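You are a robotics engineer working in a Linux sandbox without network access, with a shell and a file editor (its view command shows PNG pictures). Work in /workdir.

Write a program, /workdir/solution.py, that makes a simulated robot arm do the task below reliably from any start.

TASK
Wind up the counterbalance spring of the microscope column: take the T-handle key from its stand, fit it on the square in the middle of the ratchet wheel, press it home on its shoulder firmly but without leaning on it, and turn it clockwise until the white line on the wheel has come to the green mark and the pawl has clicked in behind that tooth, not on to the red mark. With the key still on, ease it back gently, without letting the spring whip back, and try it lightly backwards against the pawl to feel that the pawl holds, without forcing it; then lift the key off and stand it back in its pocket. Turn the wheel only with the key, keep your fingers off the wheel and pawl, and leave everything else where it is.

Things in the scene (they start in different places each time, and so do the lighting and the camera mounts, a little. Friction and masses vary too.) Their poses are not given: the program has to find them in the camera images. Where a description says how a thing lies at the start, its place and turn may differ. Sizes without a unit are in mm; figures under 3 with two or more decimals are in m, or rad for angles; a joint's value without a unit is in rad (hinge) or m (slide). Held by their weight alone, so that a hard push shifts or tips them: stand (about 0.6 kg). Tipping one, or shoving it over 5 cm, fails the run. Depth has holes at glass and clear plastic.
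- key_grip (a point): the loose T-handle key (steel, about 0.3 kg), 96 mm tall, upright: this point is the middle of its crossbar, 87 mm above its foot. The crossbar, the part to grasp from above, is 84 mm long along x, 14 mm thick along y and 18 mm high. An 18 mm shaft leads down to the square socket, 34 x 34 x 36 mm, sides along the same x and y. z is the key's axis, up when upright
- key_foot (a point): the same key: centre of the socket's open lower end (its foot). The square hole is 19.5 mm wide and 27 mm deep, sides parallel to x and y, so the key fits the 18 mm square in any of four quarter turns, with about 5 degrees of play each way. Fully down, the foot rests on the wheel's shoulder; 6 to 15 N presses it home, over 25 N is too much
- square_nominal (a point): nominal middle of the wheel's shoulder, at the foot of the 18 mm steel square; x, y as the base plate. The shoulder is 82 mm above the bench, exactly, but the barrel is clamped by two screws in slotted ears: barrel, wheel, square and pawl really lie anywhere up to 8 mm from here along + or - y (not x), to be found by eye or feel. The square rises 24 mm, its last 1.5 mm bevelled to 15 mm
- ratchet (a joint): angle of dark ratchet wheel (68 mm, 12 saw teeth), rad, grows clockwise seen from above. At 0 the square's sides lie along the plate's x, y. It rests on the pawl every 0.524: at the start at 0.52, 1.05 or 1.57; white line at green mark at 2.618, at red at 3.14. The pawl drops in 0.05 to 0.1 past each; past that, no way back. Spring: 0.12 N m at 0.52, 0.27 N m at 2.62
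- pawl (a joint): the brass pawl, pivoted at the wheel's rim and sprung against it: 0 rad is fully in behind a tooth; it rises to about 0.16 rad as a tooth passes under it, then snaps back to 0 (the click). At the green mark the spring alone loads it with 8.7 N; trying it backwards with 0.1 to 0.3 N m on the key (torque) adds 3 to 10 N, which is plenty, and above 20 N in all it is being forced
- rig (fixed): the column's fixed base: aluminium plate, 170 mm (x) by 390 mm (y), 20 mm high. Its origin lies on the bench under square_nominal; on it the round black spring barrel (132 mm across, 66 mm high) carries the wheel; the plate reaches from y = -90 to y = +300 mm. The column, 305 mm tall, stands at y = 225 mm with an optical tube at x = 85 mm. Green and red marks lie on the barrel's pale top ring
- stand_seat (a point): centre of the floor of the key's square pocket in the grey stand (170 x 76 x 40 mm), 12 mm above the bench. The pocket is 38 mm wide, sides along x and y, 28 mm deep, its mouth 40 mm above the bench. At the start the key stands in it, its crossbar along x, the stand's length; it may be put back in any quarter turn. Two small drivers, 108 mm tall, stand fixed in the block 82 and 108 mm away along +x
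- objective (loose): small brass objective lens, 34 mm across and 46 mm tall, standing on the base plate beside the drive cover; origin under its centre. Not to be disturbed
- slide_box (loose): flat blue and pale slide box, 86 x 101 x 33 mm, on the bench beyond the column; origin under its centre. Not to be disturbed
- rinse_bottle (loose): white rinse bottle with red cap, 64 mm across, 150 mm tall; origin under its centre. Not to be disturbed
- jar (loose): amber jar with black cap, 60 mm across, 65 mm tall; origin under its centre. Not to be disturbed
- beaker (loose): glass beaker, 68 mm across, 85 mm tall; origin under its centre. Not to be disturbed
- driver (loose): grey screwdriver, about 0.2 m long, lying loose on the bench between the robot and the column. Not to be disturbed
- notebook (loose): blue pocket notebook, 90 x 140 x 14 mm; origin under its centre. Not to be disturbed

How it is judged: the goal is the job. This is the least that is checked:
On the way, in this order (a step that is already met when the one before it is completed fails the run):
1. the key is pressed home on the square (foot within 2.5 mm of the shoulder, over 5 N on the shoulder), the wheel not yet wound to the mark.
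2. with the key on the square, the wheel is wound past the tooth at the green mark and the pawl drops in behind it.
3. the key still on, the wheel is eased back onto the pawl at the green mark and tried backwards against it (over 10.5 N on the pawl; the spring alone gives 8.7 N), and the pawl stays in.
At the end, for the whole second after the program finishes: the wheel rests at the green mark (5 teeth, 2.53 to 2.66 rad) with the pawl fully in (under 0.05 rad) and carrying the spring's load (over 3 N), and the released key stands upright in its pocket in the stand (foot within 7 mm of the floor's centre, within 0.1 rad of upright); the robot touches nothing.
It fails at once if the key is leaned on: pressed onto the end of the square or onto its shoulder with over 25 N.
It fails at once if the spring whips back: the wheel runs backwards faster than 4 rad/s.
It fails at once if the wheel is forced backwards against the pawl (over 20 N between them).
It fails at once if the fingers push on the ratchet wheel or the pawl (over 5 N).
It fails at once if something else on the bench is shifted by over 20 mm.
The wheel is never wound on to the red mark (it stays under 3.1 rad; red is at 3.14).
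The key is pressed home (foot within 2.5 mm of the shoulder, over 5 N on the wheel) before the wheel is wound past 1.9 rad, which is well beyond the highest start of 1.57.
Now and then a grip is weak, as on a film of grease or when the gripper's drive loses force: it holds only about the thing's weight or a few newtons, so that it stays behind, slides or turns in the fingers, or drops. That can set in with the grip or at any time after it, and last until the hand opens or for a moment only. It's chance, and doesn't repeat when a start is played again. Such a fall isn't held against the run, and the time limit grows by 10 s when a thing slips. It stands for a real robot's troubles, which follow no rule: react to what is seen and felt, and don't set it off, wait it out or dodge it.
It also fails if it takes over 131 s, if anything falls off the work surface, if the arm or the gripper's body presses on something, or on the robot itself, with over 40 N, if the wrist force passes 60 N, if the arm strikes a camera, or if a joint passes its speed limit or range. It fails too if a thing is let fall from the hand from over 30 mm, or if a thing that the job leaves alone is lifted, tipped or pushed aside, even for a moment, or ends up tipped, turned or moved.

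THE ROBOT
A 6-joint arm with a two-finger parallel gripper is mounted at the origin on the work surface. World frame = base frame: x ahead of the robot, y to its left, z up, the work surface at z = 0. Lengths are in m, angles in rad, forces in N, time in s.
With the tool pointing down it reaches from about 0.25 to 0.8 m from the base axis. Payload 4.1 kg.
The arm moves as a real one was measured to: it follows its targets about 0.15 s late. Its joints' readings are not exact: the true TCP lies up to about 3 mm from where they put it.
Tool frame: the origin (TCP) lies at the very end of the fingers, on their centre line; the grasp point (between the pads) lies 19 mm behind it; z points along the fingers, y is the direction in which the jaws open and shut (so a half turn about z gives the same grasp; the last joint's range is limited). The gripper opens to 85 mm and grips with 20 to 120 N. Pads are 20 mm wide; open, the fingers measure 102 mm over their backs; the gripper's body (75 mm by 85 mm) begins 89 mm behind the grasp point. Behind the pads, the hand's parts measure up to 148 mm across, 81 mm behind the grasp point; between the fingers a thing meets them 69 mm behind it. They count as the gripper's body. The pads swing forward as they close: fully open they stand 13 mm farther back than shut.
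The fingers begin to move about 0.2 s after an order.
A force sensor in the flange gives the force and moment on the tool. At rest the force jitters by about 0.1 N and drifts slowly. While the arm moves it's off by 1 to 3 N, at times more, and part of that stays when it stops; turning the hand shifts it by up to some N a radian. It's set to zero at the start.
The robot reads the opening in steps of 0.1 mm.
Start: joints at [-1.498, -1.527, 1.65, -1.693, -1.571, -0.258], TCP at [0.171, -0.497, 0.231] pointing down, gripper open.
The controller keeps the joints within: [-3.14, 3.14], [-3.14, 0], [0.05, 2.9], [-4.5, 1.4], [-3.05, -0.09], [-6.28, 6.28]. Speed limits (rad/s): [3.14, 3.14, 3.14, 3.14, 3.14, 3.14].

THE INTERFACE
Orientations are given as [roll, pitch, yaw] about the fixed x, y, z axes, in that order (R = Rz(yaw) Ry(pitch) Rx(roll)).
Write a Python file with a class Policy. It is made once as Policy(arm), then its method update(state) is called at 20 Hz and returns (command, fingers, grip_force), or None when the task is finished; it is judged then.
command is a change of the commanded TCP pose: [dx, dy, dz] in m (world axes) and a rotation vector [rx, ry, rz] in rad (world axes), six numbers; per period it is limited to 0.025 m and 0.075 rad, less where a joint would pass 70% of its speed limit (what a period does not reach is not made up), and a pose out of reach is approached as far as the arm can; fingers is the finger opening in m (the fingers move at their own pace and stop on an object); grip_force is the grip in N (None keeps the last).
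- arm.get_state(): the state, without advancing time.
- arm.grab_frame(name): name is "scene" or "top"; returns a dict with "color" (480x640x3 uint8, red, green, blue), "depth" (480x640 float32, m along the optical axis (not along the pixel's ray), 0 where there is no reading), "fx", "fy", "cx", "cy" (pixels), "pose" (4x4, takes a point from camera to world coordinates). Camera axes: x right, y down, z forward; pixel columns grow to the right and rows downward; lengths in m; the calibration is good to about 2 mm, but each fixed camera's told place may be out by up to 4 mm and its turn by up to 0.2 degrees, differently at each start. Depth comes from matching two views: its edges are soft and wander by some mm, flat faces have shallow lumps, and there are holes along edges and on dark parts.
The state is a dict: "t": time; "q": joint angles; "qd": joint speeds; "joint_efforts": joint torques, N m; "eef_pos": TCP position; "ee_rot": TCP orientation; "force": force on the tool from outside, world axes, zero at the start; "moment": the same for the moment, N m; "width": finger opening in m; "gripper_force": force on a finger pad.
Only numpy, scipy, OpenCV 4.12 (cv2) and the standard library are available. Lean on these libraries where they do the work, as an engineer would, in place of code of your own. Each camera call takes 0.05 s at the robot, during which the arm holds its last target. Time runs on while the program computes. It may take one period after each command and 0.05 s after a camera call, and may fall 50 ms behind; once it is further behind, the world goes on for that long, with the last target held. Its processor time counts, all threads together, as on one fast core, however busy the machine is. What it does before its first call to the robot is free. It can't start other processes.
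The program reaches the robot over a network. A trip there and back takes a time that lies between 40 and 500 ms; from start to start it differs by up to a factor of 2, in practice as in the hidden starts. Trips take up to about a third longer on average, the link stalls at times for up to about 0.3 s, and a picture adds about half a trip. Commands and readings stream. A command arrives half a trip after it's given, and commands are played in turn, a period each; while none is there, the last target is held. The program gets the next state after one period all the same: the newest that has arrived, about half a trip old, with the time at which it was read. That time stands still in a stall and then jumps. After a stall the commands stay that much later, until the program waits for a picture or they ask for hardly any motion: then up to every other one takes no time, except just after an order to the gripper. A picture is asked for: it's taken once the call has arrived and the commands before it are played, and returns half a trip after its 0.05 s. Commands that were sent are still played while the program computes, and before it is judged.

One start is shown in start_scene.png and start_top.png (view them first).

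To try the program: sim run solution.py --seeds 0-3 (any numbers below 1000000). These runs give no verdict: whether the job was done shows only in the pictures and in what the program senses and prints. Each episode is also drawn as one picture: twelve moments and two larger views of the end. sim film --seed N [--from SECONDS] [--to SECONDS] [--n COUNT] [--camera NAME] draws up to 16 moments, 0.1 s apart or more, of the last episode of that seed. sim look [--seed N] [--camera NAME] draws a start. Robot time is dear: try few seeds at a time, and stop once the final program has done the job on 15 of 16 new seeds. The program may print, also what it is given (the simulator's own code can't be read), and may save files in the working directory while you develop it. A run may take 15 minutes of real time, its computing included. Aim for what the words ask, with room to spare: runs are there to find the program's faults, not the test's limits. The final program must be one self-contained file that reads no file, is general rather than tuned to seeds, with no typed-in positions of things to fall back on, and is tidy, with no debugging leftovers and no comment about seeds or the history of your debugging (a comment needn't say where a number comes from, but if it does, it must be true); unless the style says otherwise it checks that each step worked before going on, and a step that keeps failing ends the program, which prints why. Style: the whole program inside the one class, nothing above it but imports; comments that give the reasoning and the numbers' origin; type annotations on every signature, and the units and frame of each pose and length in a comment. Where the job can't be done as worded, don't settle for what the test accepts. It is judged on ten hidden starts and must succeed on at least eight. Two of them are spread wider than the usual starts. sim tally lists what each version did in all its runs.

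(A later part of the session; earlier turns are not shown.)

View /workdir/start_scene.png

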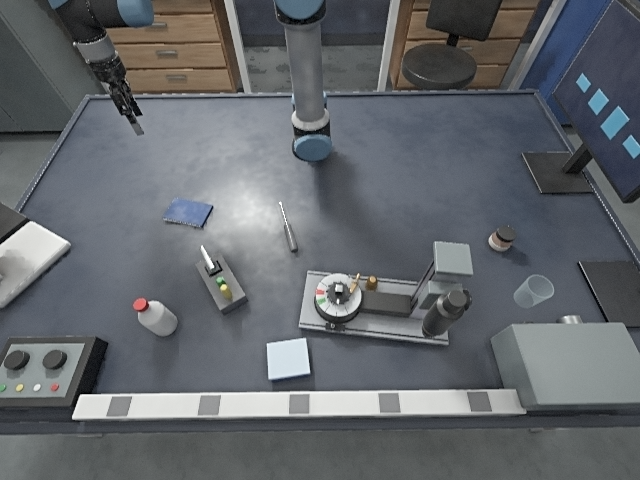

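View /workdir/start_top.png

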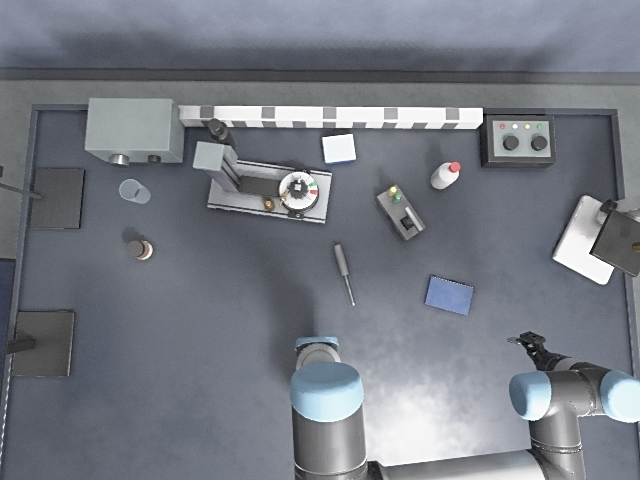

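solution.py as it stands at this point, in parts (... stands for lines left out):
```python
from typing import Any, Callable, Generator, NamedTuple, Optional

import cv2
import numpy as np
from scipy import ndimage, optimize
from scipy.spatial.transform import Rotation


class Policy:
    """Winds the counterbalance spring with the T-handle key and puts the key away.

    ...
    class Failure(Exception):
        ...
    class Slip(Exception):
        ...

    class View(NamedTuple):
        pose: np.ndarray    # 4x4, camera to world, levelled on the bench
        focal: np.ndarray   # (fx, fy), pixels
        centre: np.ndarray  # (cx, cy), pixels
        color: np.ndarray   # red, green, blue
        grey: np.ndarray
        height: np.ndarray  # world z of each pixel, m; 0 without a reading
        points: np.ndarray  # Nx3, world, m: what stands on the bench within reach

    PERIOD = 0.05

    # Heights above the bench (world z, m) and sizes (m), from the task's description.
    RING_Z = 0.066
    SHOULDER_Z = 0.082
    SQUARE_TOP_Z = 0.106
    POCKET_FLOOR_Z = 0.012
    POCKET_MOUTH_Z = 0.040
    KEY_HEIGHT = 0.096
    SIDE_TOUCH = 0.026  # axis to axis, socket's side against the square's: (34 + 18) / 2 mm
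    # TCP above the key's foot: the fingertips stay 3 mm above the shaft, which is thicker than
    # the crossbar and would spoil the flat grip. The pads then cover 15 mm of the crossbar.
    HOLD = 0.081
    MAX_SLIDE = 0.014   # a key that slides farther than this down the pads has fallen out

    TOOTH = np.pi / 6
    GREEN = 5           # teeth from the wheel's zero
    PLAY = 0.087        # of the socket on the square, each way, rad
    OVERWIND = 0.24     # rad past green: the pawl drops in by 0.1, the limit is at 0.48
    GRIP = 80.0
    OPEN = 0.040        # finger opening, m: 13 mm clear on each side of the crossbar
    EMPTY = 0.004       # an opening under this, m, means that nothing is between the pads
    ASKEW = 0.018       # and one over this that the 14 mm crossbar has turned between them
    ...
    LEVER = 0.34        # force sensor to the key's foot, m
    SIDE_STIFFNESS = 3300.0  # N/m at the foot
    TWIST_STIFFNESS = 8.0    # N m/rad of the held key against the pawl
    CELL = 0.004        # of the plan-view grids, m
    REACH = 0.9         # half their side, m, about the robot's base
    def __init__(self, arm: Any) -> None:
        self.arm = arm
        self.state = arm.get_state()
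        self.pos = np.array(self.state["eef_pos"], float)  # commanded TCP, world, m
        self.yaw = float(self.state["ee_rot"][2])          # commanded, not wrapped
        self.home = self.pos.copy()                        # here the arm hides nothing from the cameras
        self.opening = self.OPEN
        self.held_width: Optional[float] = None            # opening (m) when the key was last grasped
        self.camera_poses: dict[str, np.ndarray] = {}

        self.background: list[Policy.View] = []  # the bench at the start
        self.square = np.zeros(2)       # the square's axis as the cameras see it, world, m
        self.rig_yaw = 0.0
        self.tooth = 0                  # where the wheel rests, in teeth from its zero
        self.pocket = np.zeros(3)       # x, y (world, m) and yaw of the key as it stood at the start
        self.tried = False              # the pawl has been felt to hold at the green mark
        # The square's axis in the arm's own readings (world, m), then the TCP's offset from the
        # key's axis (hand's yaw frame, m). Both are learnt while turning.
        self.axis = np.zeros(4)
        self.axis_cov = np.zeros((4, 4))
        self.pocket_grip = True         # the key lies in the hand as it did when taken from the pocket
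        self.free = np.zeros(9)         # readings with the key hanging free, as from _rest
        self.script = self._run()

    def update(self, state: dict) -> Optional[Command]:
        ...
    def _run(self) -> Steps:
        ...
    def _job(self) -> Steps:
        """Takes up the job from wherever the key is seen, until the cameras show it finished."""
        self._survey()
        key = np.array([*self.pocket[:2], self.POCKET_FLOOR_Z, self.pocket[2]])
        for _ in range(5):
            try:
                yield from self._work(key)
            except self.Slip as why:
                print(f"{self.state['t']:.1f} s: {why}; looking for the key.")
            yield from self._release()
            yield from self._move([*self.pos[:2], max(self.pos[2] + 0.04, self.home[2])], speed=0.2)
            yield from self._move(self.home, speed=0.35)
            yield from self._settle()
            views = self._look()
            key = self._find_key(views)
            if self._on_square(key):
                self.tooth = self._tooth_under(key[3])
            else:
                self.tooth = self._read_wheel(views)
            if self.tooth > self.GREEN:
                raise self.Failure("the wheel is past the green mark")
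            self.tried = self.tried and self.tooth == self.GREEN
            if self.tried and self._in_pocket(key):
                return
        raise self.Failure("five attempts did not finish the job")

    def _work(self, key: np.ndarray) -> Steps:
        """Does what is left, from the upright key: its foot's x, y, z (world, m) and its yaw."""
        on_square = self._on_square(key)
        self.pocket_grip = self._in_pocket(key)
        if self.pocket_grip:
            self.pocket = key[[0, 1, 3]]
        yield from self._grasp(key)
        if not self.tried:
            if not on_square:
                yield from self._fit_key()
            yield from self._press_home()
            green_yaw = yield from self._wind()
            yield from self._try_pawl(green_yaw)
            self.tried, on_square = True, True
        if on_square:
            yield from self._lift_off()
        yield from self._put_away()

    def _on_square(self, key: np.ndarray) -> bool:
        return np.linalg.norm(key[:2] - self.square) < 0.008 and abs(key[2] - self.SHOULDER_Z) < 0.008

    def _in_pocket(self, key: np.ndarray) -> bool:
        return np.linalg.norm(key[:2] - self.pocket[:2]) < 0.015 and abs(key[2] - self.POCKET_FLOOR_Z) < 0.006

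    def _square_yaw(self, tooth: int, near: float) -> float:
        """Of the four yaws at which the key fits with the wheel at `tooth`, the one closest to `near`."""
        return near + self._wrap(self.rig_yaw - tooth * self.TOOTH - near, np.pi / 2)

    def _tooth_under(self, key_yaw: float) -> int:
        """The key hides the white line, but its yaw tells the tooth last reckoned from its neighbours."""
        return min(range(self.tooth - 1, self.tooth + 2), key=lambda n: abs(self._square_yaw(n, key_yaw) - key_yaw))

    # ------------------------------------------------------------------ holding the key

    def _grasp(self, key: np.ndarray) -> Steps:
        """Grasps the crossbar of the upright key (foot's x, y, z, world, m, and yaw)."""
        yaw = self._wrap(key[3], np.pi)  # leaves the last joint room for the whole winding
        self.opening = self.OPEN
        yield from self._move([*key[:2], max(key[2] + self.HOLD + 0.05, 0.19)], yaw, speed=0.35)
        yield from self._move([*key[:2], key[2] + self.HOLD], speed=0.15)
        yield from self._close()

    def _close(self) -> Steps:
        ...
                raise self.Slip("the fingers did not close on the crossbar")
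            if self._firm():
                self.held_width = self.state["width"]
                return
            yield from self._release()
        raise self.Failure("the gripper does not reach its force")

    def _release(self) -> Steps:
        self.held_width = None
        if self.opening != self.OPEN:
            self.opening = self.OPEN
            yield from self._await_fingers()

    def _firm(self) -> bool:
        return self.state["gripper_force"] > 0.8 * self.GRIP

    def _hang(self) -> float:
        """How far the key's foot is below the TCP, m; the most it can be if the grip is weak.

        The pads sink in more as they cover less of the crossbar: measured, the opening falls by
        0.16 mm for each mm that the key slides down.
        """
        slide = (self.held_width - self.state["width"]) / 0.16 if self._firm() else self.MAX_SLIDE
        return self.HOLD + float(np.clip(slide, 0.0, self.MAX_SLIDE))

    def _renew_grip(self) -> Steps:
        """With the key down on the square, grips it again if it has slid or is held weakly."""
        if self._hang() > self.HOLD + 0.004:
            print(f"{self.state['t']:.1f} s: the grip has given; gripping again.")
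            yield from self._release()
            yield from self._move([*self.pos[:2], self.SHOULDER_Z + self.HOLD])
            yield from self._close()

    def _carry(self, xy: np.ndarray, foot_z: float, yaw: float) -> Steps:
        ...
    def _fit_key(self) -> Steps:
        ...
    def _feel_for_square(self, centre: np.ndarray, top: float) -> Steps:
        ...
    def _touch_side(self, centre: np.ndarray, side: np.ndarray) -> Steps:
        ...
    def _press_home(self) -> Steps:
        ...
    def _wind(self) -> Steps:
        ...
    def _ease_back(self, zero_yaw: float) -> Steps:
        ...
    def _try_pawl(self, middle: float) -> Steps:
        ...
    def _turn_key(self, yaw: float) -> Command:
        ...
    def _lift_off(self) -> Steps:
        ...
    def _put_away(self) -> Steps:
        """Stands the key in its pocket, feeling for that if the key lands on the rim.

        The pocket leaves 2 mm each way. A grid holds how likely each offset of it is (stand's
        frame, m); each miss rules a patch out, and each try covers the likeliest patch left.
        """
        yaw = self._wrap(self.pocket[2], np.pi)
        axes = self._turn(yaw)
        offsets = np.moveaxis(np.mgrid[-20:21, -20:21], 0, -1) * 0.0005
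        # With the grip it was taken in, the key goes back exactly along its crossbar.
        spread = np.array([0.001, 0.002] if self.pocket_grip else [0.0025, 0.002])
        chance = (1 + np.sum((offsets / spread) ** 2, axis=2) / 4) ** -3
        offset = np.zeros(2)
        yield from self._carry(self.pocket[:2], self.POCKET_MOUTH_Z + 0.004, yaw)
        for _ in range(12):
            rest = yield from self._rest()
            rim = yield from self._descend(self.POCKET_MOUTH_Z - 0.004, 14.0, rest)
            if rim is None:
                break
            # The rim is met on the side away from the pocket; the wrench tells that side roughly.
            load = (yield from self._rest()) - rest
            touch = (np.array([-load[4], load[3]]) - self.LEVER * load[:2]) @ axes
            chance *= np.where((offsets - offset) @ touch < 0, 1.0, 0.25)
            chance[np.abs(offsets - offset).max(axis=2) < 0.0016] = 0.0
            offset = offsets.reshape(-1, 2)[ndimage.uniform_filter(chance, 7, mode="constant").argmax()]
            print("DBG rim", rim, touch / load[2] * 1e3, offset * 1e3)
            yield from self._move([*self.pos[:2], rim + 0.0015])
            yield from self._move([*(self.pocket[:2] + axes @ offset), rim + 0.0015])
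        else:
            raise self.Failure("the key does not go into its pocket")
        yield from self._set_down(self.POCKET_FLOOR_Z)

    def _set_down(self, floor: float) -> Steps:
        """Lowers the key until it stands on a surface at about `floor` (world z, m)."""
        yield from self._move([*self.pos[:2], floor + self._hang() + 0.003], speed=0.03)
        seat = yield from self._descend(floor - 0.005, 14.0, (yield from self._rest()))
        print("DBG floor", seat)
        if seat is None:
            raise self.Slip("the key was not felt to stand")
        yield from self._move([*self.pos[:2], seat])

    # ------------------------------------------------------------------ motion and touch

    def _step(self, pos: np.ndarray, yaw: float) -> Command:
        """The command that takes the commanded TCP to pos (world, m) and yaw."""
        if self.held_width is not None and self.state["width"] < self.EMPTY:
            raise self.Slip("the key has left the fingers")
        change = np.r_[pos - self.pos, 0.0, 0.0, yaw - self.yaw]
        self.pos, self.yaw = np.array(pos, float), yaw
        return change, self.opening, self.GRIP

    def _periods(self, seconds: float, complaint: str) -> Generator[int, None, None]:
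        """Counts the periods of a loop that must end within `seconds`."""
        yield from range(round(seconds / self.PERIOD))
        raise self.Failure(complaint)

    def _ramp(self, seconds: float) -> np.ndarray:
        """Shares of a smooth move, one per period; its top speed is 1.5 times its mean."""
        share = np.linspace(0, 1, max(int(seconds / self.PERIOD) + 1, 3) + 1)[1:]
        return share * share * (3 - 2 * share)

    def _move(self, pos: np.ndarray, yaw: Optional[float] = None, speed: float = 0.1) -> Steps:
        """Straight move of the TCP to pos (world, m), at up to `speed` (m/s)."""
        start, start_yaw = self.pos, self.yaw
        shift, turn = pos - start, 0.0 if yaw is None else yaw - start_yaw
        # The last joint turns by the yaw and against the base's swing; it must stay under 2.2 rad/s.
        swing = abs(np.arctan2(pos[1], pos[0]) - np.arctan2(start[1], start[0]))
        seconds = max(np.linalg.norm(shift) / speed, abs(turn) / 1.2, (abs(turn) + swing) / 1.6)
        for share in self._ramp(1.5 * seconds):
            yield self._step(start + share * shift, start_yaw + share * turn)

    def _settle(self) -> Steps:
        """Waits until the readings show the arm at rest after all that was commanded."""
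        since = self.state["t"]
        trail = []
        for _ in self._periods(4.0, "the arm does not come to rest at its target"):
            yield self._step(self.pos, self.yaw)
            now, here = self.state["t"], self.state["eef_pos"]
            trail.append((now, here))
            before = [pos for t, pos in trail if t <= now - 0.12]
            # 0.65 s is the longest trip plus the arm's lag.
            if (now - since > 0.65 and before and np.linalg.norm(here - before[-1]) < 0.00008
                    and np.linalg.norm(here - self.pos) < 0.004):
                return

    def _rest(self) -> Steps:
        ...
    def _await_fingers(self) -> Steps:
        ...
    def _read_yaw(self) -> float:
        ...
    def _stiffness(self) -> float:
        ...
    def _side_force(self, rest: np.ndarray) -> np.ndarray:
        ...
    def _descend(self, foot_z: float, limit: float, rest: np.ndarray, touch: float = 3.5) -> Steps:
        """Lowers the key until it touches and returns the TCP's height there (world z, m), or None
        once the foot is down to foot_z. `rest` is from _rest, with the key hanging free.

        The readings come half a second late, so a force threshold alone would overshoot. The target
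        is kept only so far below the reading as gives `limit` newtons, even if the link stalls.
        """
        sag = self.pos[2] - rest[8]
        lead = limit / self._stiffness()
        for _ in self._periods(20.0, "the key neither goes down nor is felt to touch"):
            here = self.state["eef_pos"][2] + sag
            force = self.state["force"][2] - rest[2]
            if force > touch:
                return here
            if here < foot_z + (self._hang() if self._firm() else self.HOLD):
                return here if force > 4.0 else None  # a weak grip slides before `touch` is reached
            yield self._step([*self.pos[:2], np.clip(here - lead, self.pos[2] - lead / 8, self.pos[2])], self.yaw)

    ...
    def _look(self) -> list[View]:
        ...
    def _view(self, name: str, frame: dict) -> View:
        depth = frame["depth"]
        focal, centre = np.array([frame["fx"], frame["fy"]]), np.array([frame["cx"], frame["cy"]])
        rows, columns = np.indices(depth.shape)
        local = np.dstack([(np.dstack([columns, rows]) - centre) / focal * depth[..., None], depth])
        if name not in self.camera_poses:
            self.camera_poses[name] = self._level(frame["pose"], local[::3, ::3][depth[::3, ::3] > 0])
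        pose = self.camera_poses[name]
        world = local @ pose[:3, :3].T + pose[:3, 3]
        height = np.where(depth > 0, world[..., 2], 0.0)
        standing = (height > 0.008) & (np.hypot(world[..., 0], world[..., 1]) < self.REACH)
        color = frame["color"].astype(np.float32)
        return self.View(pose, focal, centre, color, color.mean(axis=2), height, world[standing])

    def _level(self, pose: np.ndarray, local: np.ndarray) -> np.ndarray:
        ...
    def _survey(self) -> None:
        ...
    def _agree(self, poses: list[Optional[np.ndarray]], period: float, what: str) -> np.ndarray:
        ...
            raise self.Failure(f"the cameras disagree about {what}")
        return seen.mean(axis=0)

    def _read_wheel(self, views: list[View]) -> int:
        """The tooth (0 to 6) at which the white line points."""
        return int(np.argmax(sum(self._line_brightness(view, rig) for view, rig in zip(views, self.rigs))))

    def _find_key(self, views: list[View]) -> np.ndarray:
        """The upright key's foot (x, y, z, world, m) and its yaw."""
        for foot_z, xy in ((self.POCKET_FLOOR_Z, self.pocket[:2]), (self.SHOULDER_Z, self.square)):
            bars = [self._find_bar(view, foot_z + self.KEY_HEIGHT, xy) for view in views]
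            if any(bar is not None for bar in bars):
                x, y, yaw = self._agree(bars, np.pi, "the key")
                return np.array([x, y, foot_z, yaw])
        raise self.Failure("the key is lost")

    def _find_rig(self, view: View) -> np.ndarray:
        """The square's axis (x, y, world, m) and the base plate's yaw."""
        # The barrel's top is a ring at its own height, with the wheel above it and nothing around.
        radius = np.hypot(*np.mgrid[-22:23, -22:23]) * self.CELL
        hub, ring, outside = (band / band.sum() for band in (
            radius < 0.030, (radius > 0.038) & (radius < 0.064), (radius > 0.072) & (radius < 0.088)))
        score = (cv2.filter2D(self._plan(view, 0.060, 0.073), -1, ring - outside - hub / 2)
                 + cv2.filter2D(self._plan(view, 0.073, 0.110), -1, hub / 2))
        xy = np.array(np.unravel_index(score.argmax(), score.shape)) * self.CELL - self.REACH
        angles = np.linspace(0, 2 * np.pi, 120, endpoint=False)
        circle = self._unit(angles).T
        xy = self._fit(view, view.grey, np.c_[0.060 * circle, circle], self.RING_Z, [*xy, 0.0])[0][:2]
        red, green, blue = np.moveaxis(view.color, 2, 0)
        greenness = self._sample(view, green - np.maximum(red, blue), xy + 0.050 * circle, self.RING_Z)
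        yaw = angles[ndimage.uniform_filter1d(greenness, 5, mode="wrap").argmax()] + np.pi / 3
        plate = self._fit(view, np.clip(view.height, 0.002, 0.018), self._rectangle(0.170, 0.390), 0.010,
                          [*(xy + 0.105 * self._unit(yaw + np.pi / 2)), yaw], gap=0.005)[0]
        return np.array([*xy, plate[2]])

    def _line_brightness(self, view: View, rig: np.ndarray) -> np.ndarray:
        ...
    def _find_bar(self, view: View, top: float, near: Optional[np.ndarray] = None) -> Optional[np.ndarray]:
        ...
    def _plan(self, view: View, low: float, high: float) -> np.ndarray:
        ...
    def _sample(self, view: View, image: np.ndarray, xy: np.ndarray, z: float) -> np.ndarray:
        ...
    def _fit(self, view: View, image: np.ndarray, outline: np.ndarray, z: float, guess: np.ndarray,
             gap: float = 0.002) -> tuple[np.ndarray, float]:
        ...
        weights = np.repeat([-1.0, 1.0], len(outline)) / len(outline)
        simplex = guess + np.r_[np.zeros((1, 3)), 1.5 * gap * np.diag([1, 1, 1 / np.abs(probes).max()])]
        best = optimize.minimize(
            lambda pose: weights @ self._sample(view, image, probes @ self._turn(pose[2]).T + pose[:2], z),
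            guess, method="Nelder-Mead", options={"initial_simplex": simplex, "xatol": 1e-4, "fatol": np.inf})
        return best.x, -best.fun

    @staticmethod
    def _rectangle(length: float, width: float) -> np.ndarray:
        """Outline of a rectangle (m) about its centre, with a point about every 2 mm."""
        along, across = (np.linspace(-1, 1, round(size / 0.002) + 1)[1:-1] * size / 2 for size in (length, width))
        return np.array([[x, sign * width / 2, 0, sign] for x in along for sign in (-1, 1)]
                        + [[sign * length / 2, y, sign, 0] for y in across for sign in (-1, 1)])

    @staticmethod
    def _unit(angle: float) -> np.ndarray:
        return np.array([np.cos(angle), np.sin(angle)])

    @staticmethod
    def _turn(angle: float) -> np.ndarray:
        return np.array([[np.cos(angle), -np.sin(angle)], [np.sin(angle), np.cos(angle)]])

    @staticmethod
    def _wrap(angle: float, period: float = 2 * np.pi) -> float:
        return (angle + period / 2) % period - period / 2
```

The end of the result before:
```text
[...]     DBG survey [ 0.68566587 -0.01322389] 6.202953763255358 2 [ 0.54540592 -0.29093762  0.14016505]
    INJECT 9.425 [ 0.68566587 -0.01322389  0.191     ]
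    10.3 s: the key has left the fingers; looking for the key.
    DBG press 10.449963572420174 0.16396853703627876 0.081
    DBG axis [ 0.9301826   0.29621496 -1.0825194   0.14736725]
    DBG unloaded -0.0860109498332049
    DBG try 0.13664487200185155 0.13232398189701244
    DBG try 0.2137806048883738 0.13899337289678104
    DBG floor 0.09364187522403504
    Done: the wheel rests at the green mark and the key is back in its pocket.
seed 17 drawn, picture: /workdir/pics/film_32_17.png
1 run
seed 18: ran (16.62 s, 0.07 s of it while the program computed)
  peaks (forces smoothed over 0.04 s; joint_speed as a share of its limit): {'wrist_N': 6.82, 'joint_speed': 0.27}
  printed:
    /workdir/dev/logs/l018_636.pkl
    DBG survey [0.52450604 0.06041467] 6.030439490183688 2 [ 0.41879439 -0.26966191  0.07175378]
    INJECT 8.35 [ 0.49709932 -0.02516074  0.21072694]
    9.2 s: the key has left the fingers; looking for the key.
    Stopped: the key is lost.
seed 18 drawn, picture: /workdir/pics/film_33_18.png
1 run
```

```bash
cd /workdir; cat > dev/v5.py <<'E'
import pickle,sys,numpy as np,cv2
rows=[]
for p in sys.argv[1:]:
    log,fr=pickle.load(open(p,'rb'))
    rows.append(np.hstack([cv2.resize(f['color'][y:y+160,x:x+300,::-1],None,fx=2.7,fy=2.7,interpolation=cv2.INTER_CUBIC) for (st,n,f),(x,y) in zip(fr[2:4],((210,125),(110,190)))]))
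cv2.imwrite('dev/a.png',np.vstack(rows))
E
python3 dev/v5.py dev/logs/l01[5-8]_*
```

View /workdir/dev/a.png

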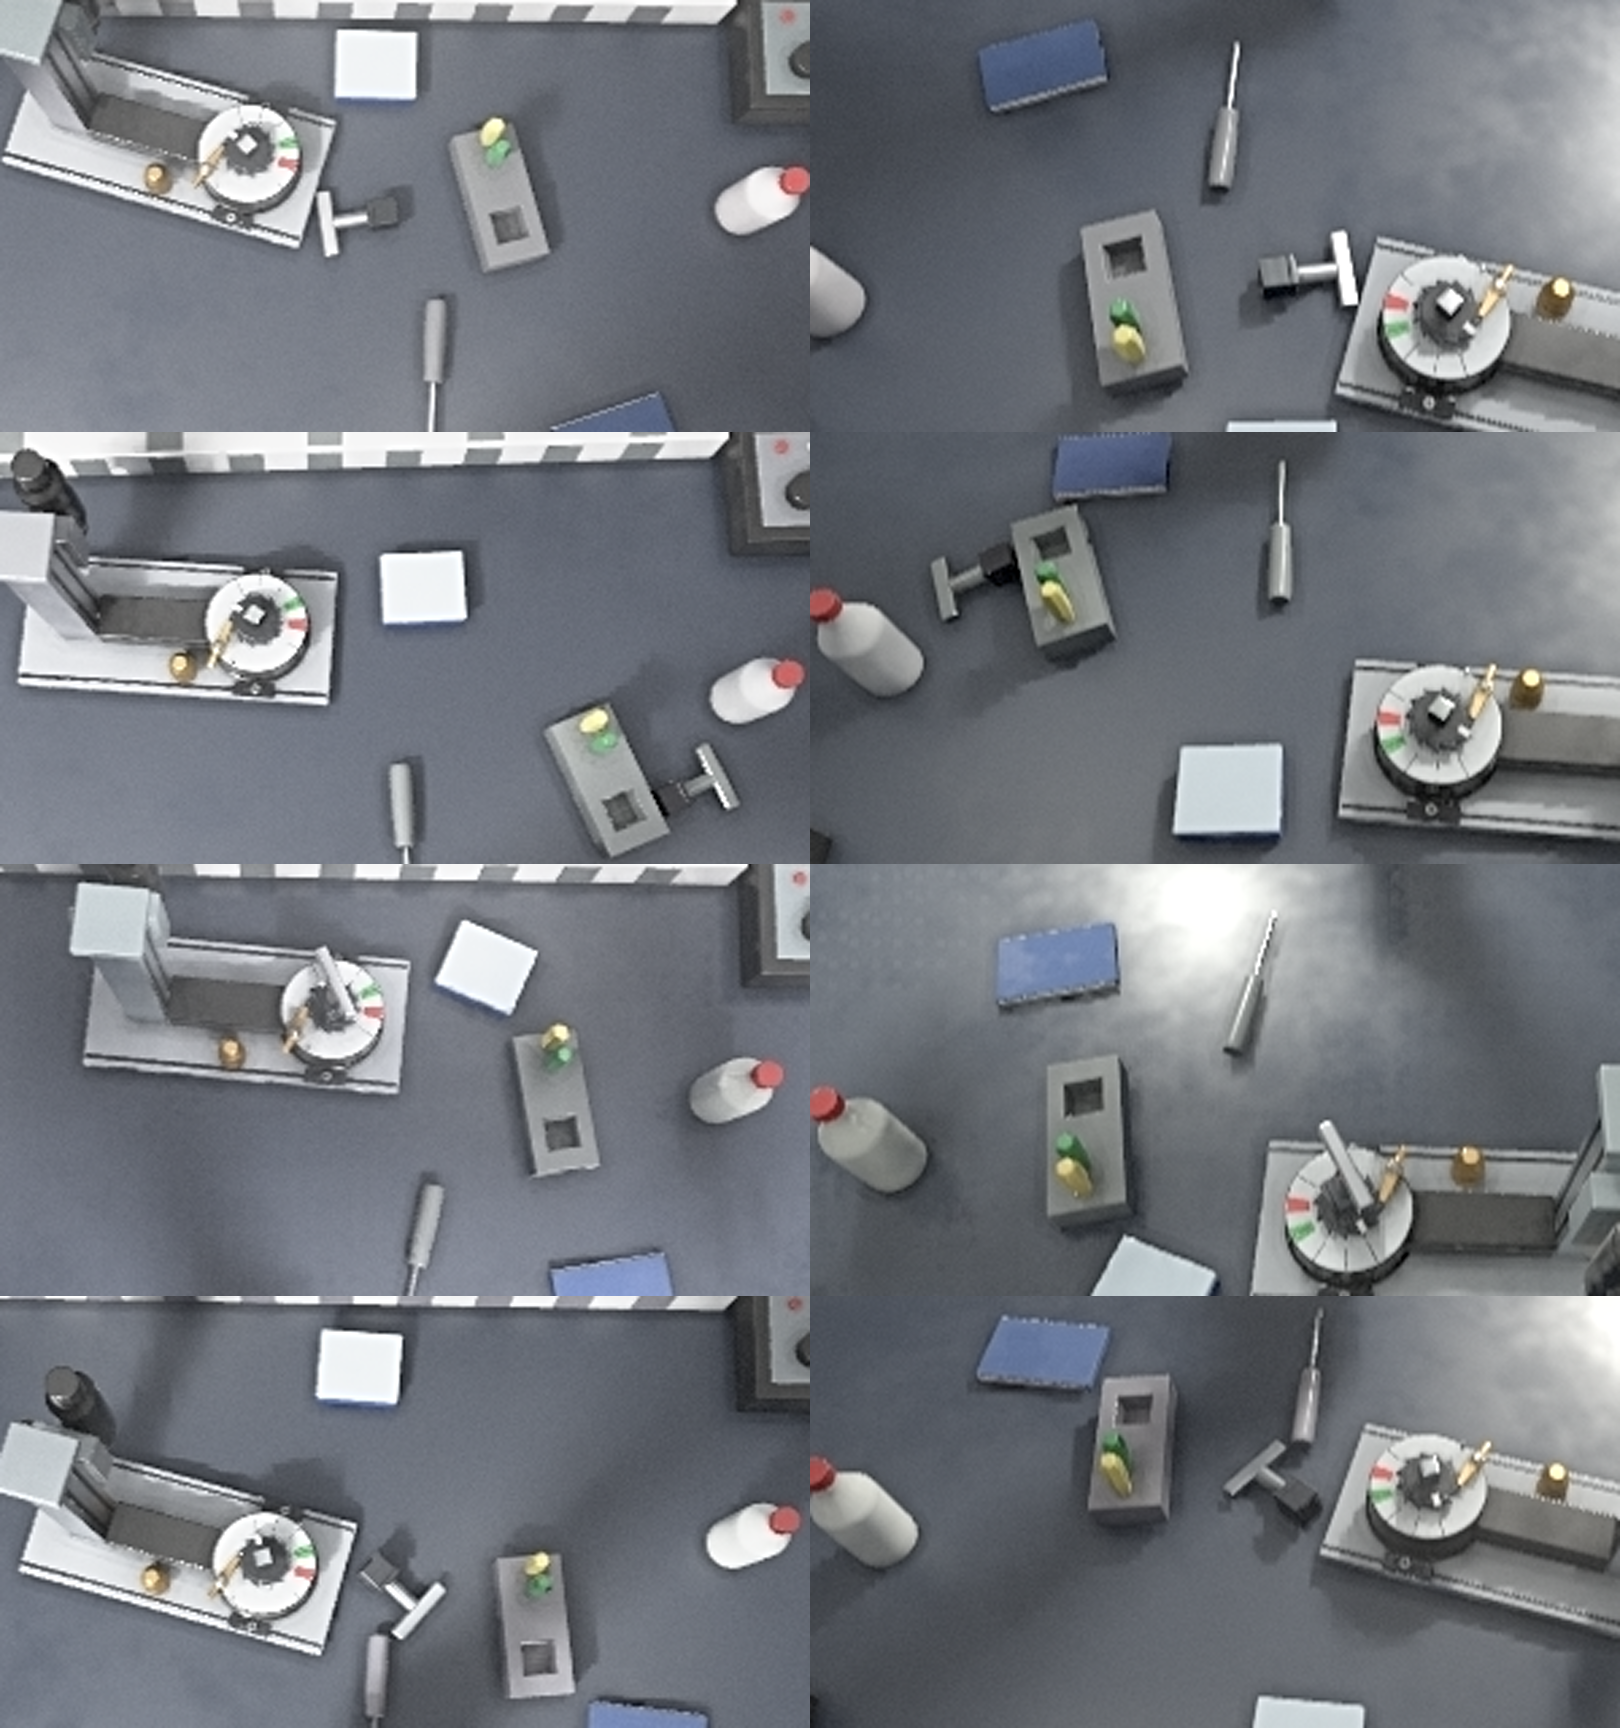

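```bash
cd /workdir; python3 - <<'E'
s=open('solution.py').read()
def rep(a,b):
    global s
    assert s.count(a)==1,(a,s.count(a)); s=s.replace(a,b)
def between(a,b,new):
    global s
    i=s.index(a); j=s.index(b,i); s=s[:i]+new+s[j:]
rep('''    PERIOD = 0.05
''','''    class Key(NamedTuple):
        foot: np.ndarray    # world, m
        yaw: float          # of the crossbar; of the shaft, foot to crossbar, if the key lies
        tilt: float = 0.0   # of the shaft from the vertical

    PERIOD = 0.05
''')
rep("        self.home = self.pos","        self.pitch = 0.0                                   # commanded lean of the wrist towards the yaw\n        self.home = self.pos")
rep("        self.camera_poses: dict","        self.hold = self.HOLD                              # TCP above the key's foot at that grasp, m\n        self.camera_poses: dict")
rep("        self.square = np.zeros(2) ","        self.rigs: list[np.ndarray] = []         # each camera's reading of the rig, as from _find_rig\n        self.square = np.zeros(2) ")
between("        self._survey()\n","    def _square_yaw",'''        self._survey()
        key = self.Key(np.r_[self.pocket[:2], self.POCKET_FLOOR_Z], self.pocket[2])
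        views = self.background
        for _ in range(6):
            try:
                yield from self._stand_up(key, views) if key.tilt else self._work(key)
            except self.Slip as why:
                print(f"{self.state['t']:.1f} s: {why}; looking for the key.")
            yield from self._stand_back()
            views = self._look()
            key = self._find_key(views)
            if self._on_square(key):
                self.tooth = self._tooth_under(key.yaw)
            elif np.linalg.norm(key.foot[:2] - self.square) > 0.1:  # else it may hide the white line
                self.tooth = self._read_wheel(views)
            if self.tooth > self.GREEN:
                raise self.Failure("the wheel is past the green mark")
            self.tried = self.tried and self.tooth == self.GREEN
            if self.tried and self._in_pocket(key):
                return
        raise self.Failure("six attempts did not finish the job")

    def _work(self, key: Key) -> Steps:
        """Does what is left of the job, starting from the upright key."""
        on_square = self._on_square(key)
        self.pocket_grip = self._in_pocket(key)
        if self.pocket_grip:
            self.pocket = np.r_[key.foot[:2], key.yaw]
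        yield from self._grasp(key)
        if not self.tried:
            if not on_square:
                yield from self._fit_key()
            yield from self._press_home()
            green_yaw = yield from self._wind()
            yield from self._try_pawl(green_yaw)
            self.tried, on_square = True, True
        if on_square:
            yield from self._lift_off()
        yield from self._put_away()

    def _stand_back(self) -> Steps:
        """Lets go, backs off along the fingers and clears the cameras' view."""
        yield from self._release()
        yield from self._move(self.pos - 0.04 * self._hand(self.yaw, self.pitch).as_matrix()[:, 2], speed=0.2)
        yield from self._move([*self.pos[:2], max(self.pos[2], self.home[2])], speed=0.25)
        yield from self._move(self.home, pitch=0.0, speed=0.35)

    def _on_square(self, key: Key) -> bool:
        return not key.tilt and np.linalg.norm(key.foot - [*self.square, self.SHOULDER_Z]) < 0.010

    def _in_pocket(self, key: Key) -> bool:
        return not key.tilt and key.foot[2] == self.POCKET_FLOOR_Z

''')
between("    def _grasp(","    def _release(",'''    def _grasp(self, key: Key) -> Steps:
        """Grasps the crossbar of the upright key from above."""
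        yaw = self._wrap(key.yaw, np.pi)  # leaves the last joint room for the whole winding
        self.opening, self.hold = self.OPEN, self.HOLD
        grasp = key.foot + [0, 0, self.HOLD]
        yield from self._move([*grasp[:2], max(grasp[2] + 0.05, 0.19)], yaw, speed=0.35)
        yield from self._move(grasp, speed=0.15)
        rest = yield from self._rest()
        yield from self._close(self.BAR_THICKNESS)
        if self._on_square(key):  # the square cannot give way to the cameras' error, so the hand must
            yield from self._move(self.pos + [*(self._side_force(rest) / self.SIDE_STIFFNESS), 0])

    def _close(self, thickness: float) -> Steps:
        """Closes the fingers on a part of the key that is `thickness` (m) thick."""
        for _ in range(3):
            self.opening = 0.0
            yield from self._await_fingers()
            # At full force the opening reads about 6 mm less than the part is thick.
            if not -0.010 < self.state["width"] - thickness < 0.004:
                raise self.Slip("the fingers did not close on the key as planned")
            if self._firm():
                self.held_width = self.state["width"]
                return
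            print(f"{self.state['t']:.1f} s: the grip is weak; gripping again.")
            yield from self._release()
        raise self.Failure("the gripper does not reach its force")

''')
between("    def _release(","    def _firm(",'''    def _release(self) -> Steps:
        self.held_width = None
        if self.opening == 0.0:
            self.opening = max(self.OPEN, self.state["width"] + 0.028)
            yield from self._await_fingers()

''')
rep("return self.HOLD + float(","return self.hold + float(")
rep("self._firm() else self.HOLD):","self._firm() else self.hold):")
rep("self.SHOULDER_Z + self.HOLD])\n            yield from self._close()","self.SHOULDER_Z + self.HOLD])\n            yield from self._close(self.BAR_THICKNESS)")
rep("    SIDE_TOUCH =","    BAR_THICKNESS = 0.014\n    SOCKET_WIDTH = 0.034\n    SIDE_TOUCH =")
rep("yield from self._set_down(self.POCKET_FLOOR_Z)","yield from self._set_down(self.POCKET_FLOOR_Z, 0.003)")
between("    def _set_down(","        print(\"DBG floor",'''    def _set_down(self, floor: float, doubt: float) -> Steps:
        """Lowers the key until it stands on a surface at `floor` (world z), give or take `doubt`, m."""
        yield from self._move([*self.pos[:2], floor + self._hang() + doubt], speed=0.04)
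        seat = yield from self._descend(floor - doubt - 0.002, 14.0, (yield from self._rest()))
''')
rep('''    # ------------------------------------------------------------------ motion and touch
''','''    # ------------------------------------------------------------------ a key that has fallen over

    def _stand_up(self, key: Key, views: list[View]) -> Steps:
        """Takes the lying key by the flats of its socket and stands it on a clear part of the bench.

        The hand leans towards the crossbar as it grasps and the other way as it sets the key down,
        so it shares the quarter turn between the two and never comes near the bench.
        """
        points = np.vstack([view.points for view in views])
        points = points[(points[:, 2] < 0.2) & (np.linalg.norm(points[:, :2], axis=1) > 0.2)]
        shaft = self._hand(key.yaw, key.tilt).apply([0, 0, -1])
        socket = key.foot + 0.023 * shaft
        # What lies along the key's own axis, or within its crossbar, is the key itself.
        local = self._hand(key.yaw, key.tilt).inv().apply(points - key.foot) * [1, 1, -1]
        others = points[self._key_distance(local[:, [1, 0, 2]]) > 0.009]
        for lean in key.tilt - np.radians([57, 65, 50]):
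            # The fingertips go 10 mm past the socket's centre, which keeps them 5 mm off the bench.
            grasp = socket + self._hand(key.yaw, lean).apply([0, 0, 0.010])
            if self._hand_is_clear(others, grasp, key.yaw, lean):
                break
        else:
            raise self.Failure("the fallen key lies where the hand cannot get at it")
        spot, yaw = self._clear_spot(others, key)
        print("DBG standup", key, lean, spot, yaw)

        self.opening = self.SOCKET_WIDTH + 0.020
        yield from self._move([*grasp[:2], 0.18], key.yaw, speed=0.35)
        yield from self._move([*grasp[:2], grasp[2] + 0.05], pitch=lean, speed=0.2)
        rest = yield from self._rest()
        start = self.pos
        for share in self._ramp(2.5):
            if np.linalg.norm(self.state["force"] - rest[:3]) > 8.0:
                yield from self._move(start)
                raise self.Slip("the fingers met something on the way to the fallen key")
            yield self._step(start + share * (grasp - start), self.yaw)
        yield from self._settle()
        yield from self._close(self.SOCKET_WIDTH)
        self.hold = (grasp - key.foot) @ shaft
        yield from self._move([*self.pos[:2], 0.18], speed=0.2)
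        yield from self._move([*spot, 0.18], yaw, pitch=0.0, speed=0.3)
        yield from self._move([*spot, self.hold + 0.025], pitch=lean - key.tilt, speed=0.2)
        yield from self._set_down(0.0, 0.008)

    def _hand_is_clear(self, points: np.ndarray, tcp: np.ndarray, yaw: float, pitch: float) -> bool:
        """Whether the hand, opened for the socket, meets none of the points at tcp (both world, m)."""
        x, y, z = self._hand(yaw, pitch).inv().apply(points - tcp).T
        # Half sizes of the hand by distance behind the TCP: fingers, their links, the body.
        behind = [0.0, 0.04, 0.05, 0.09, 0.10]
        inside = ((z < 0) & (np.abs(x) < np.interp(-z, behind, [0.012, 0.012, 0.020, 0.020, 0.045]))
                  & (np.abs(y) < np.interp(-z, behind, [0.037, 0.040, 0.055, 0.074, 0.074])))
        return inside.sum() < 8  # soft depth edges leave a few stray points

    def _clear_spot(self, points: np.ndarray, key: Key) -> tuple[np.ndarray, float]:
        """A free place (x, y, world, m) to stand the key, and a yaw with room for the leaning hand."""
        things = spatial.cKDTree(points[::3, :2])
        choices = []
        for reach in np.arange(0.36, 0.63, 0.03):
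            for bearing in np.arange(-1.0, 0.7, 0.08):
                spot = reach * self._unit(bearing)
                for yaw in bearing + np.array([-np.pi / 2, np.pi / 2]):  # sideways suits the wrist's range
                    room = things.query(spot - np.outer([0.0, 0.06, 0.12], self._unit(yaw)))[0].min()
                    effort = 0.03 * np.linalg.norm(spot - key.foot[:2]) + 0.005 * abs(yaw - key.yaw)
                    choices.append((min(room, 0.12) - effort, room, *spot, yaw))
        _, room, x, y, yaw = max(choices)
        if room < 0.06:
            raise self.Failure("there is no clear place to stand the fallen key")
        return np.array([x, y]), yaw

    # ------------------------------------------------------------------ motion and touch
''')
rep("from scipy import ndimage, optimize","from scipy import ndimage, optimize, spatial")
between("    def _step(","    def _periods",'''    def _step(self, pos: np.ndarray, yaw: float, pitch: Optional[float] = None) -> Command:
        """The command that takes the commanded TCP to pos (world, m), yaw and pitch."""
        if self.held_width is not None and self.state["width"] < self.EMPTY:
            raise self.Slip("the key has left the fingers")
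        pitch = self.pitch if pitch is None else pitch
        turn = self._hand(yaw, pitch) * self._hand(self.yaw, self.pitch).inv()
        change = np.r_[pos - self.pos, turn.as_rotvec()]
        self.pos, self.yaw, self.pitch = np.array(pos, float), yaw, pitch
        return change, self.opening, self.GRIP

''')
between("    def _move(","    def _settle",'''    def _move(self, pos: np.ndarray, yaw: Optional[float] = None, pitch: Optional[float] = None,
              speed: float = 0.1) -> Steps:
        """Straight move of the TCP to pos (world, m), at up to `speed` (m/s)."""
        start, start_yaw, start_pitch = self.pos, self.yaw, self.pitch
        shift = pos - start
        turn = 0.0 if yaw is None else yaw - start_yaw
        lean = 0.0 if pitch is None else pitch - start_pitch
        # The wrist makes up the turn, the lean and the base's swing together. Over 2.2 rad/s the
        # controller would cut the commands short, and the commanded pose would be lost track of.
        swing = abs(np.arctan2(pos[1], pos[0]) - np.arctan2(start[1], start[0]))
        seconds = max(np.linalg.norm(shift) / speed, abs(turn) / 1.2, (abs(turn) + 1.6 * abs(lean) + swing) / 1.6)
        for share in self._ramp(1.5 * seconds):
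            yield self._step(start + share * shift, start_yaw + share * turn, start_pitch + share * lean)

''')
between("    def _find_key(","    def _find_rig(",'''    def _find_key(self, views: list[View]) -> Key:
        """Looks in the pocket, on the square, and then among all that is new on the bench."""
        for foot in ([*self.pocket[:2], self.POCKET_FLOOR_Z], [*self.square, self.SHOULDER_Z]):
            key = self._upright_key(views, np.array(foot))
            if key is not None:
                return key
        foot, axes = self._fit_key_shape(self._new_points(views))
        shaft = axes[:, 2]
        if shaft[2] > 0.97:
            # It stands on the bench, the base plate, the stand, the barrel or the square's end.
            levels = np.array([0.0, 0.020, self.POCKET_MOUTH_Z, self.RING_Z, self.SQUARE_TOP_Z])
            key = self._upright_key(views, np.r_[foot[:2], levels[np.abs(levels - foot[2]).argmin()]])
            if key is not None:
                return key
        elif abs(shaft[2]) < 0.7 and abs(axes[2, 0]) < 0.5:  # lying, the crossbar roughly level
            return self.Key(foot, np.arctan2(shaft[1], shaft[0]), np.arccos(shaft[2]))
        raise self.Failure("the key has come to rest in a way that it cannot be grasped")

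    def _upright_key(self, views: list[View], foot: np.ndarray) -> Optional[Key]:
        """The key, if it stands with its foot near `foot` (world, m)."""
        bars = [self._find_bar(view, foot[2] + self.KEY_HEIGHT, foot[:2]) for view in views]
        if all(bar is None for bar in bars):
            return None
        x, y, yaw = self._agree(bars, np.pi, "the key")
        return self.Key(np.array([x, y, foot[2]]), yaw)

    def _new_points(self, views: list[View]) -> np.ndarray:
        """The largest cluster of points (world, m) that stand above the bench as it was at the start."""
        found = []
        for view, before in zip(views, self.background):
            height = view.world[..., 2]
            # The widening keeps wandering depth edges out; the upper limit keeps the arm out.
            new = (height - cv2.dilate(before.world[..., 2], np.ones((3, 3))) > 0.008) & (height < 0.21)
            found.append(view.world[cv2.morphologyEx(new.astype(np.uint8), cv2.MORPH_OPEN, np.ones((2, 2))) > 0])
        points = np.vstack(found)
        reach = np.linalg.norm(points[:, :2], axis=1)
        points = points[(points[:, 2] > 0.008) & (reach > 0.2) & (reach < self.REACH)]
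        near = spatial.cKDTree(points).query_ball_point(points, 0.06, return_length=True) if len(points) else [0]
        if max(near) < 60:
            raise self.Failure("the key is nowhere to be seen")
        middle = points[np.linalg.norm(points - points[np.argmax(near)], axis=1) < 0.06].mean(axis=0)
        return points[np.linalg.norm(points - middle, axis=1) < 0.075]

    def _fit_key_shape(self, points: np.ndarray) -> tuple[np.ndarray, np.ndarray]:
        """Fits the key's surface to points; returns its foot (world, m) and its axes as columns."""
        points = points[::len(points) // 250 + 1]
        middle = np.array([0, 0, self.KEY_HEIGHT / 2])

        def misfit(pose: np.ndarray) -> np.ndarray:
            return self._key_distance((points - pose[:3]) @ Rotation.from_rotvec(pose[3:]).as_matrix() + middle)

        # Start lying in each of eight directions, and upright; the points are on the upper side.
        starts = [Rotation.from_euler("xz", [tilt, yaw]).as_rotvec() for tilt, count in ((1.73, 8), (0.0, 4))
                  for yaw in np.arange(count) * np.pi / 4]
        fits = [optimize.least_squares(misfit, np.r_[points.mean(axis=0) - [0, 0, 0.008], start], loss="soft_l1",
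                                       f_scale=0.002, x_scale=[0.03] * 3 + [1] * 3, ftol=1e-3, max_nfev=25)
                for start in starts]
        best = min(fits, key=lambda fit: fit.cost)
        print("DBG shape", len(points), np.median(np.abs(best.fun)), sorted(round(f.cost * 1e4, 1) for f in fits))
        if np.median(np.abs(best.fun)) > 0.003:
            raise self.Failure("what is new on the bench does not look like the key")
        axes = Rotation.from_rotvec(best.x[3:]).as_matrix()
        return best.x[:3] - axes @ middle, axes

    @staticmethod
    def _key_distance(points: np.ndarray) -> np.ndarray:
        """Signed distance (m) to the key's surface from points in its own frame, origin at the foot."""
        x, y, z = points.T
        parts = [np.c_[np.abs(x) - 0.017, np.abs(y) - 0.017, np.abs(z - 0.018) - 0.018],  # socket
                 np.c_[np.hypot(x, y) - 0.009, np.abs(z - 0.057) - 0.030],                 # shaft
                 np.c_[np.abs(x) - 0.042, np.abs(y) - 0.007, np.abs(z - 0.087) - 0.009]]  # crossbar
        return np.min([np.linalg.norm(np.maximum(part, 0), axis=1) + np.minimum(part.max(axis=1), 0)
                       for part in parts], axis=0)

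''')
rep("        height: np.ndarray  # world z of each pixel, m; 0 without a reading","        world: np.ndarray   # each pixel's point, world, m; zeros without a reading")
rep('''        height = np.where(depth > 0, world[..., 2], 0.0)
        standing = (height > 0.008)''','''        world[depth == 0] = 0.0
        standing = (world[..., 2] > 0.008)''')
rep("color.mean(axis=2), height, world","color.mean(axis=2), world, world")
rep("np.clip(view.height,","np.clip(view.world[..., 2],")
rep('''    @staticmethod
    def _unit(''','''    @staticmethod
    def _hand(yaw: float, pitch: float) -> Rotation:
        """The tool's orientation: fingers down, the wrist leant by `pitch` towards `yaw`, jaws level."""
        return Rotation.from_euler("xyz", [np.pi, pitch, yaw])

    @staticmethod
    def _unit(''')
open('solution.py','w').write(s)
E
cat > dev/off.py <<'E'
import sys,pickle,time,numpy as np,cv2
sys.path.insert(0,'.'); from solution import Policy
np.set_printoptions(precision=3,suppress=True,linewidth=200)
rows=[]
for p in sys.argv[1:]:
    log,fr=pickle.load(open(p,'rb'))
    class A:
        it=iter(fr)
        def get_state(s): return log[0]
        def grab_frame(s,n): return next(s.it)[2]
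    P=Policy(A()); P._survey(); V=P._look(); t=time.time()
    try:
        k=P._find_key(V); print(k,time.time()-t)
        if k.tilt:
            t=time.time()
            try: next(P._stand_up(k,V))
            except P.Failure as e: print(e)
            print(time.time()-t)
            foot,ax=P._fit_key_shape(P._new_points(V)); row=[]
            for v in V:
                pr=lambda q:(lambda l:l[:2]/l[2]*v.focal+v.centre)((foot+ax@q-v.pose[:3,3])@v.pose[:3,:3])
                c=pr(np.array([0,0,.048])).astype(int)-40
                im=cv2.resize(v.color[c[1]:c[1]+80,c[0]:c[0]+80,::-1].astype('u1'),None,fx=5,fy=5,interpolation=cv2.INTER_CUBIC)
                for a,b in (([0,0,0],[0,0,.087]),([-.042,0,.087],[.042,0,.087]),([-.017,0,0],[.017,0,0])):
                    cv2.line(im,*[tuple(((pr(np.array(q))-c+.5)*5).astype(int)) for q in (a,b)],(0,0,255))
                row.append(im)
            rows.append(np.vstack(row))
    except P.Failure as e: print(e)
cv2.imwrite('dev/a.png',np.hstack(rows))
E
python3 dev/off.py dev/logs/l01[5-8]_*
```

View /workdir/dev/a.png

```text
DBG survey [0.673 0.083] 6.009343544446804 1 [ 0.595 -0.236  0.265]
DBG shape 208 0.0014313244242559991 [np.float64(3.7), np.float64(3.7), np.float64(3.8), np.float64(4.3), np.float64(14.2), np.float64(14.2), np.float64(14.2), np.float64(14.3), np.float64(14.4), np.float64(14.8), np.float64(14.9), np.float64(15.5)]
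Key(foot=array([ 0.613, -0.099,  0.022]), yaw=np.float64(1.7571739690407366), tilt=np.float64(1.75302797831734)) 0.1066291332244873
the fallen key lies where the hand cannot get at it
0.008757352828979492
DBG shape 208 0.0014313244242559991 [np.float64(3.7), np.float64(3.7), np.float64(3.8), np.float64(4.3), np.float64(14.2), np.float64(14.2), np.float64(14.2), np.float64(14.3), np.float64(14.4), np.float64(14.8), np.float64(14.9), np.float64(15.5)]
DBG survey [0.653 0.068] 6.191811406637024 1 [ 0.419 -0.363  0.398]
DBG shape 184 0.0012487089193452296 [np.float64(2.9), np.float64(2.9), np.float64(2.9), np.float64(2.9), np.float64(12.0), np.float64(12.0), np.float64(13.2), np.float64(13.2), np.float64(13.2), np.float64(15.1), np.float64(16.3), np.float64(16.5)]
Key(foot=array([ 0.428, -0.408,  0.021]), yaw=np.float64(-1.2082582513438875), tilt=np.float64(1.7242697471550101)) 0.09954214096069336
the fallen key lies where the hand cannot get at it
0.008174896240234375
DBG shape 184 0.0012487089193452296 [np.float64(2.9), np.float64(2.9), np.float64(2.9), np.float64(2.9), np.float64(12.0), np.float64(12.0), np.float64(13.2), np.float64(13.2), np.float64(13.2), np.float64(15.1), np.float64(16.3), np.float64(16.5)]
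DBG survey [ 0.686 -0.013] 6.202953763255358 2 [ 0.545 -0.291  0.14 ]
Key(foot=array([ 0.685, -0.013,  0.082]), yaw=np.float64(0.4252907557228718), tilt=0.0) 0.013073205947875977
DBG survey [0.525 0.06 ] 6.030439490183688 2 [ 0.419 -0.27   0.072]
DBG shape 188 0.0012503502791012013 [np.float64(3.0), np.float64(3.0), np.float64(3.0), np.float64(3.0), np.float64(4.9), np.float64(11.0), np.float64(11.0), np.float64(12.1), np.float64(12.1), np.float64(12.6), np.float64(13.4), np.float64(13.4)]
Key(foot=array([ 0.534, -0.066,  0.021]), yaw=np.float64(-2.3075476950681146), tilt=np.float64(1.7304650742923124)) 0.09433174133300781
DBG standup Key(foot=array([ 0.534, -0.066,  0.021]), yaw=np.float64(-2.3075476950681146), tilt=np.float64(1.7304650742923124)) 0.7356274006555445 [0.297 0.203] -0.9707963267948974
0.01798272132873535
DBG shape 188 0.0012503502791012013 [np.float64(3.0), np.float64(3.0), np.float64(3.0), np.float64(3.0), np.float64(4.9), np.float64(11.0), np.float64(11.0), np.float64(12.1), np.float64(12.1), np.float64(12.6), np.float64(13.4), np.float64(13.4)]
```

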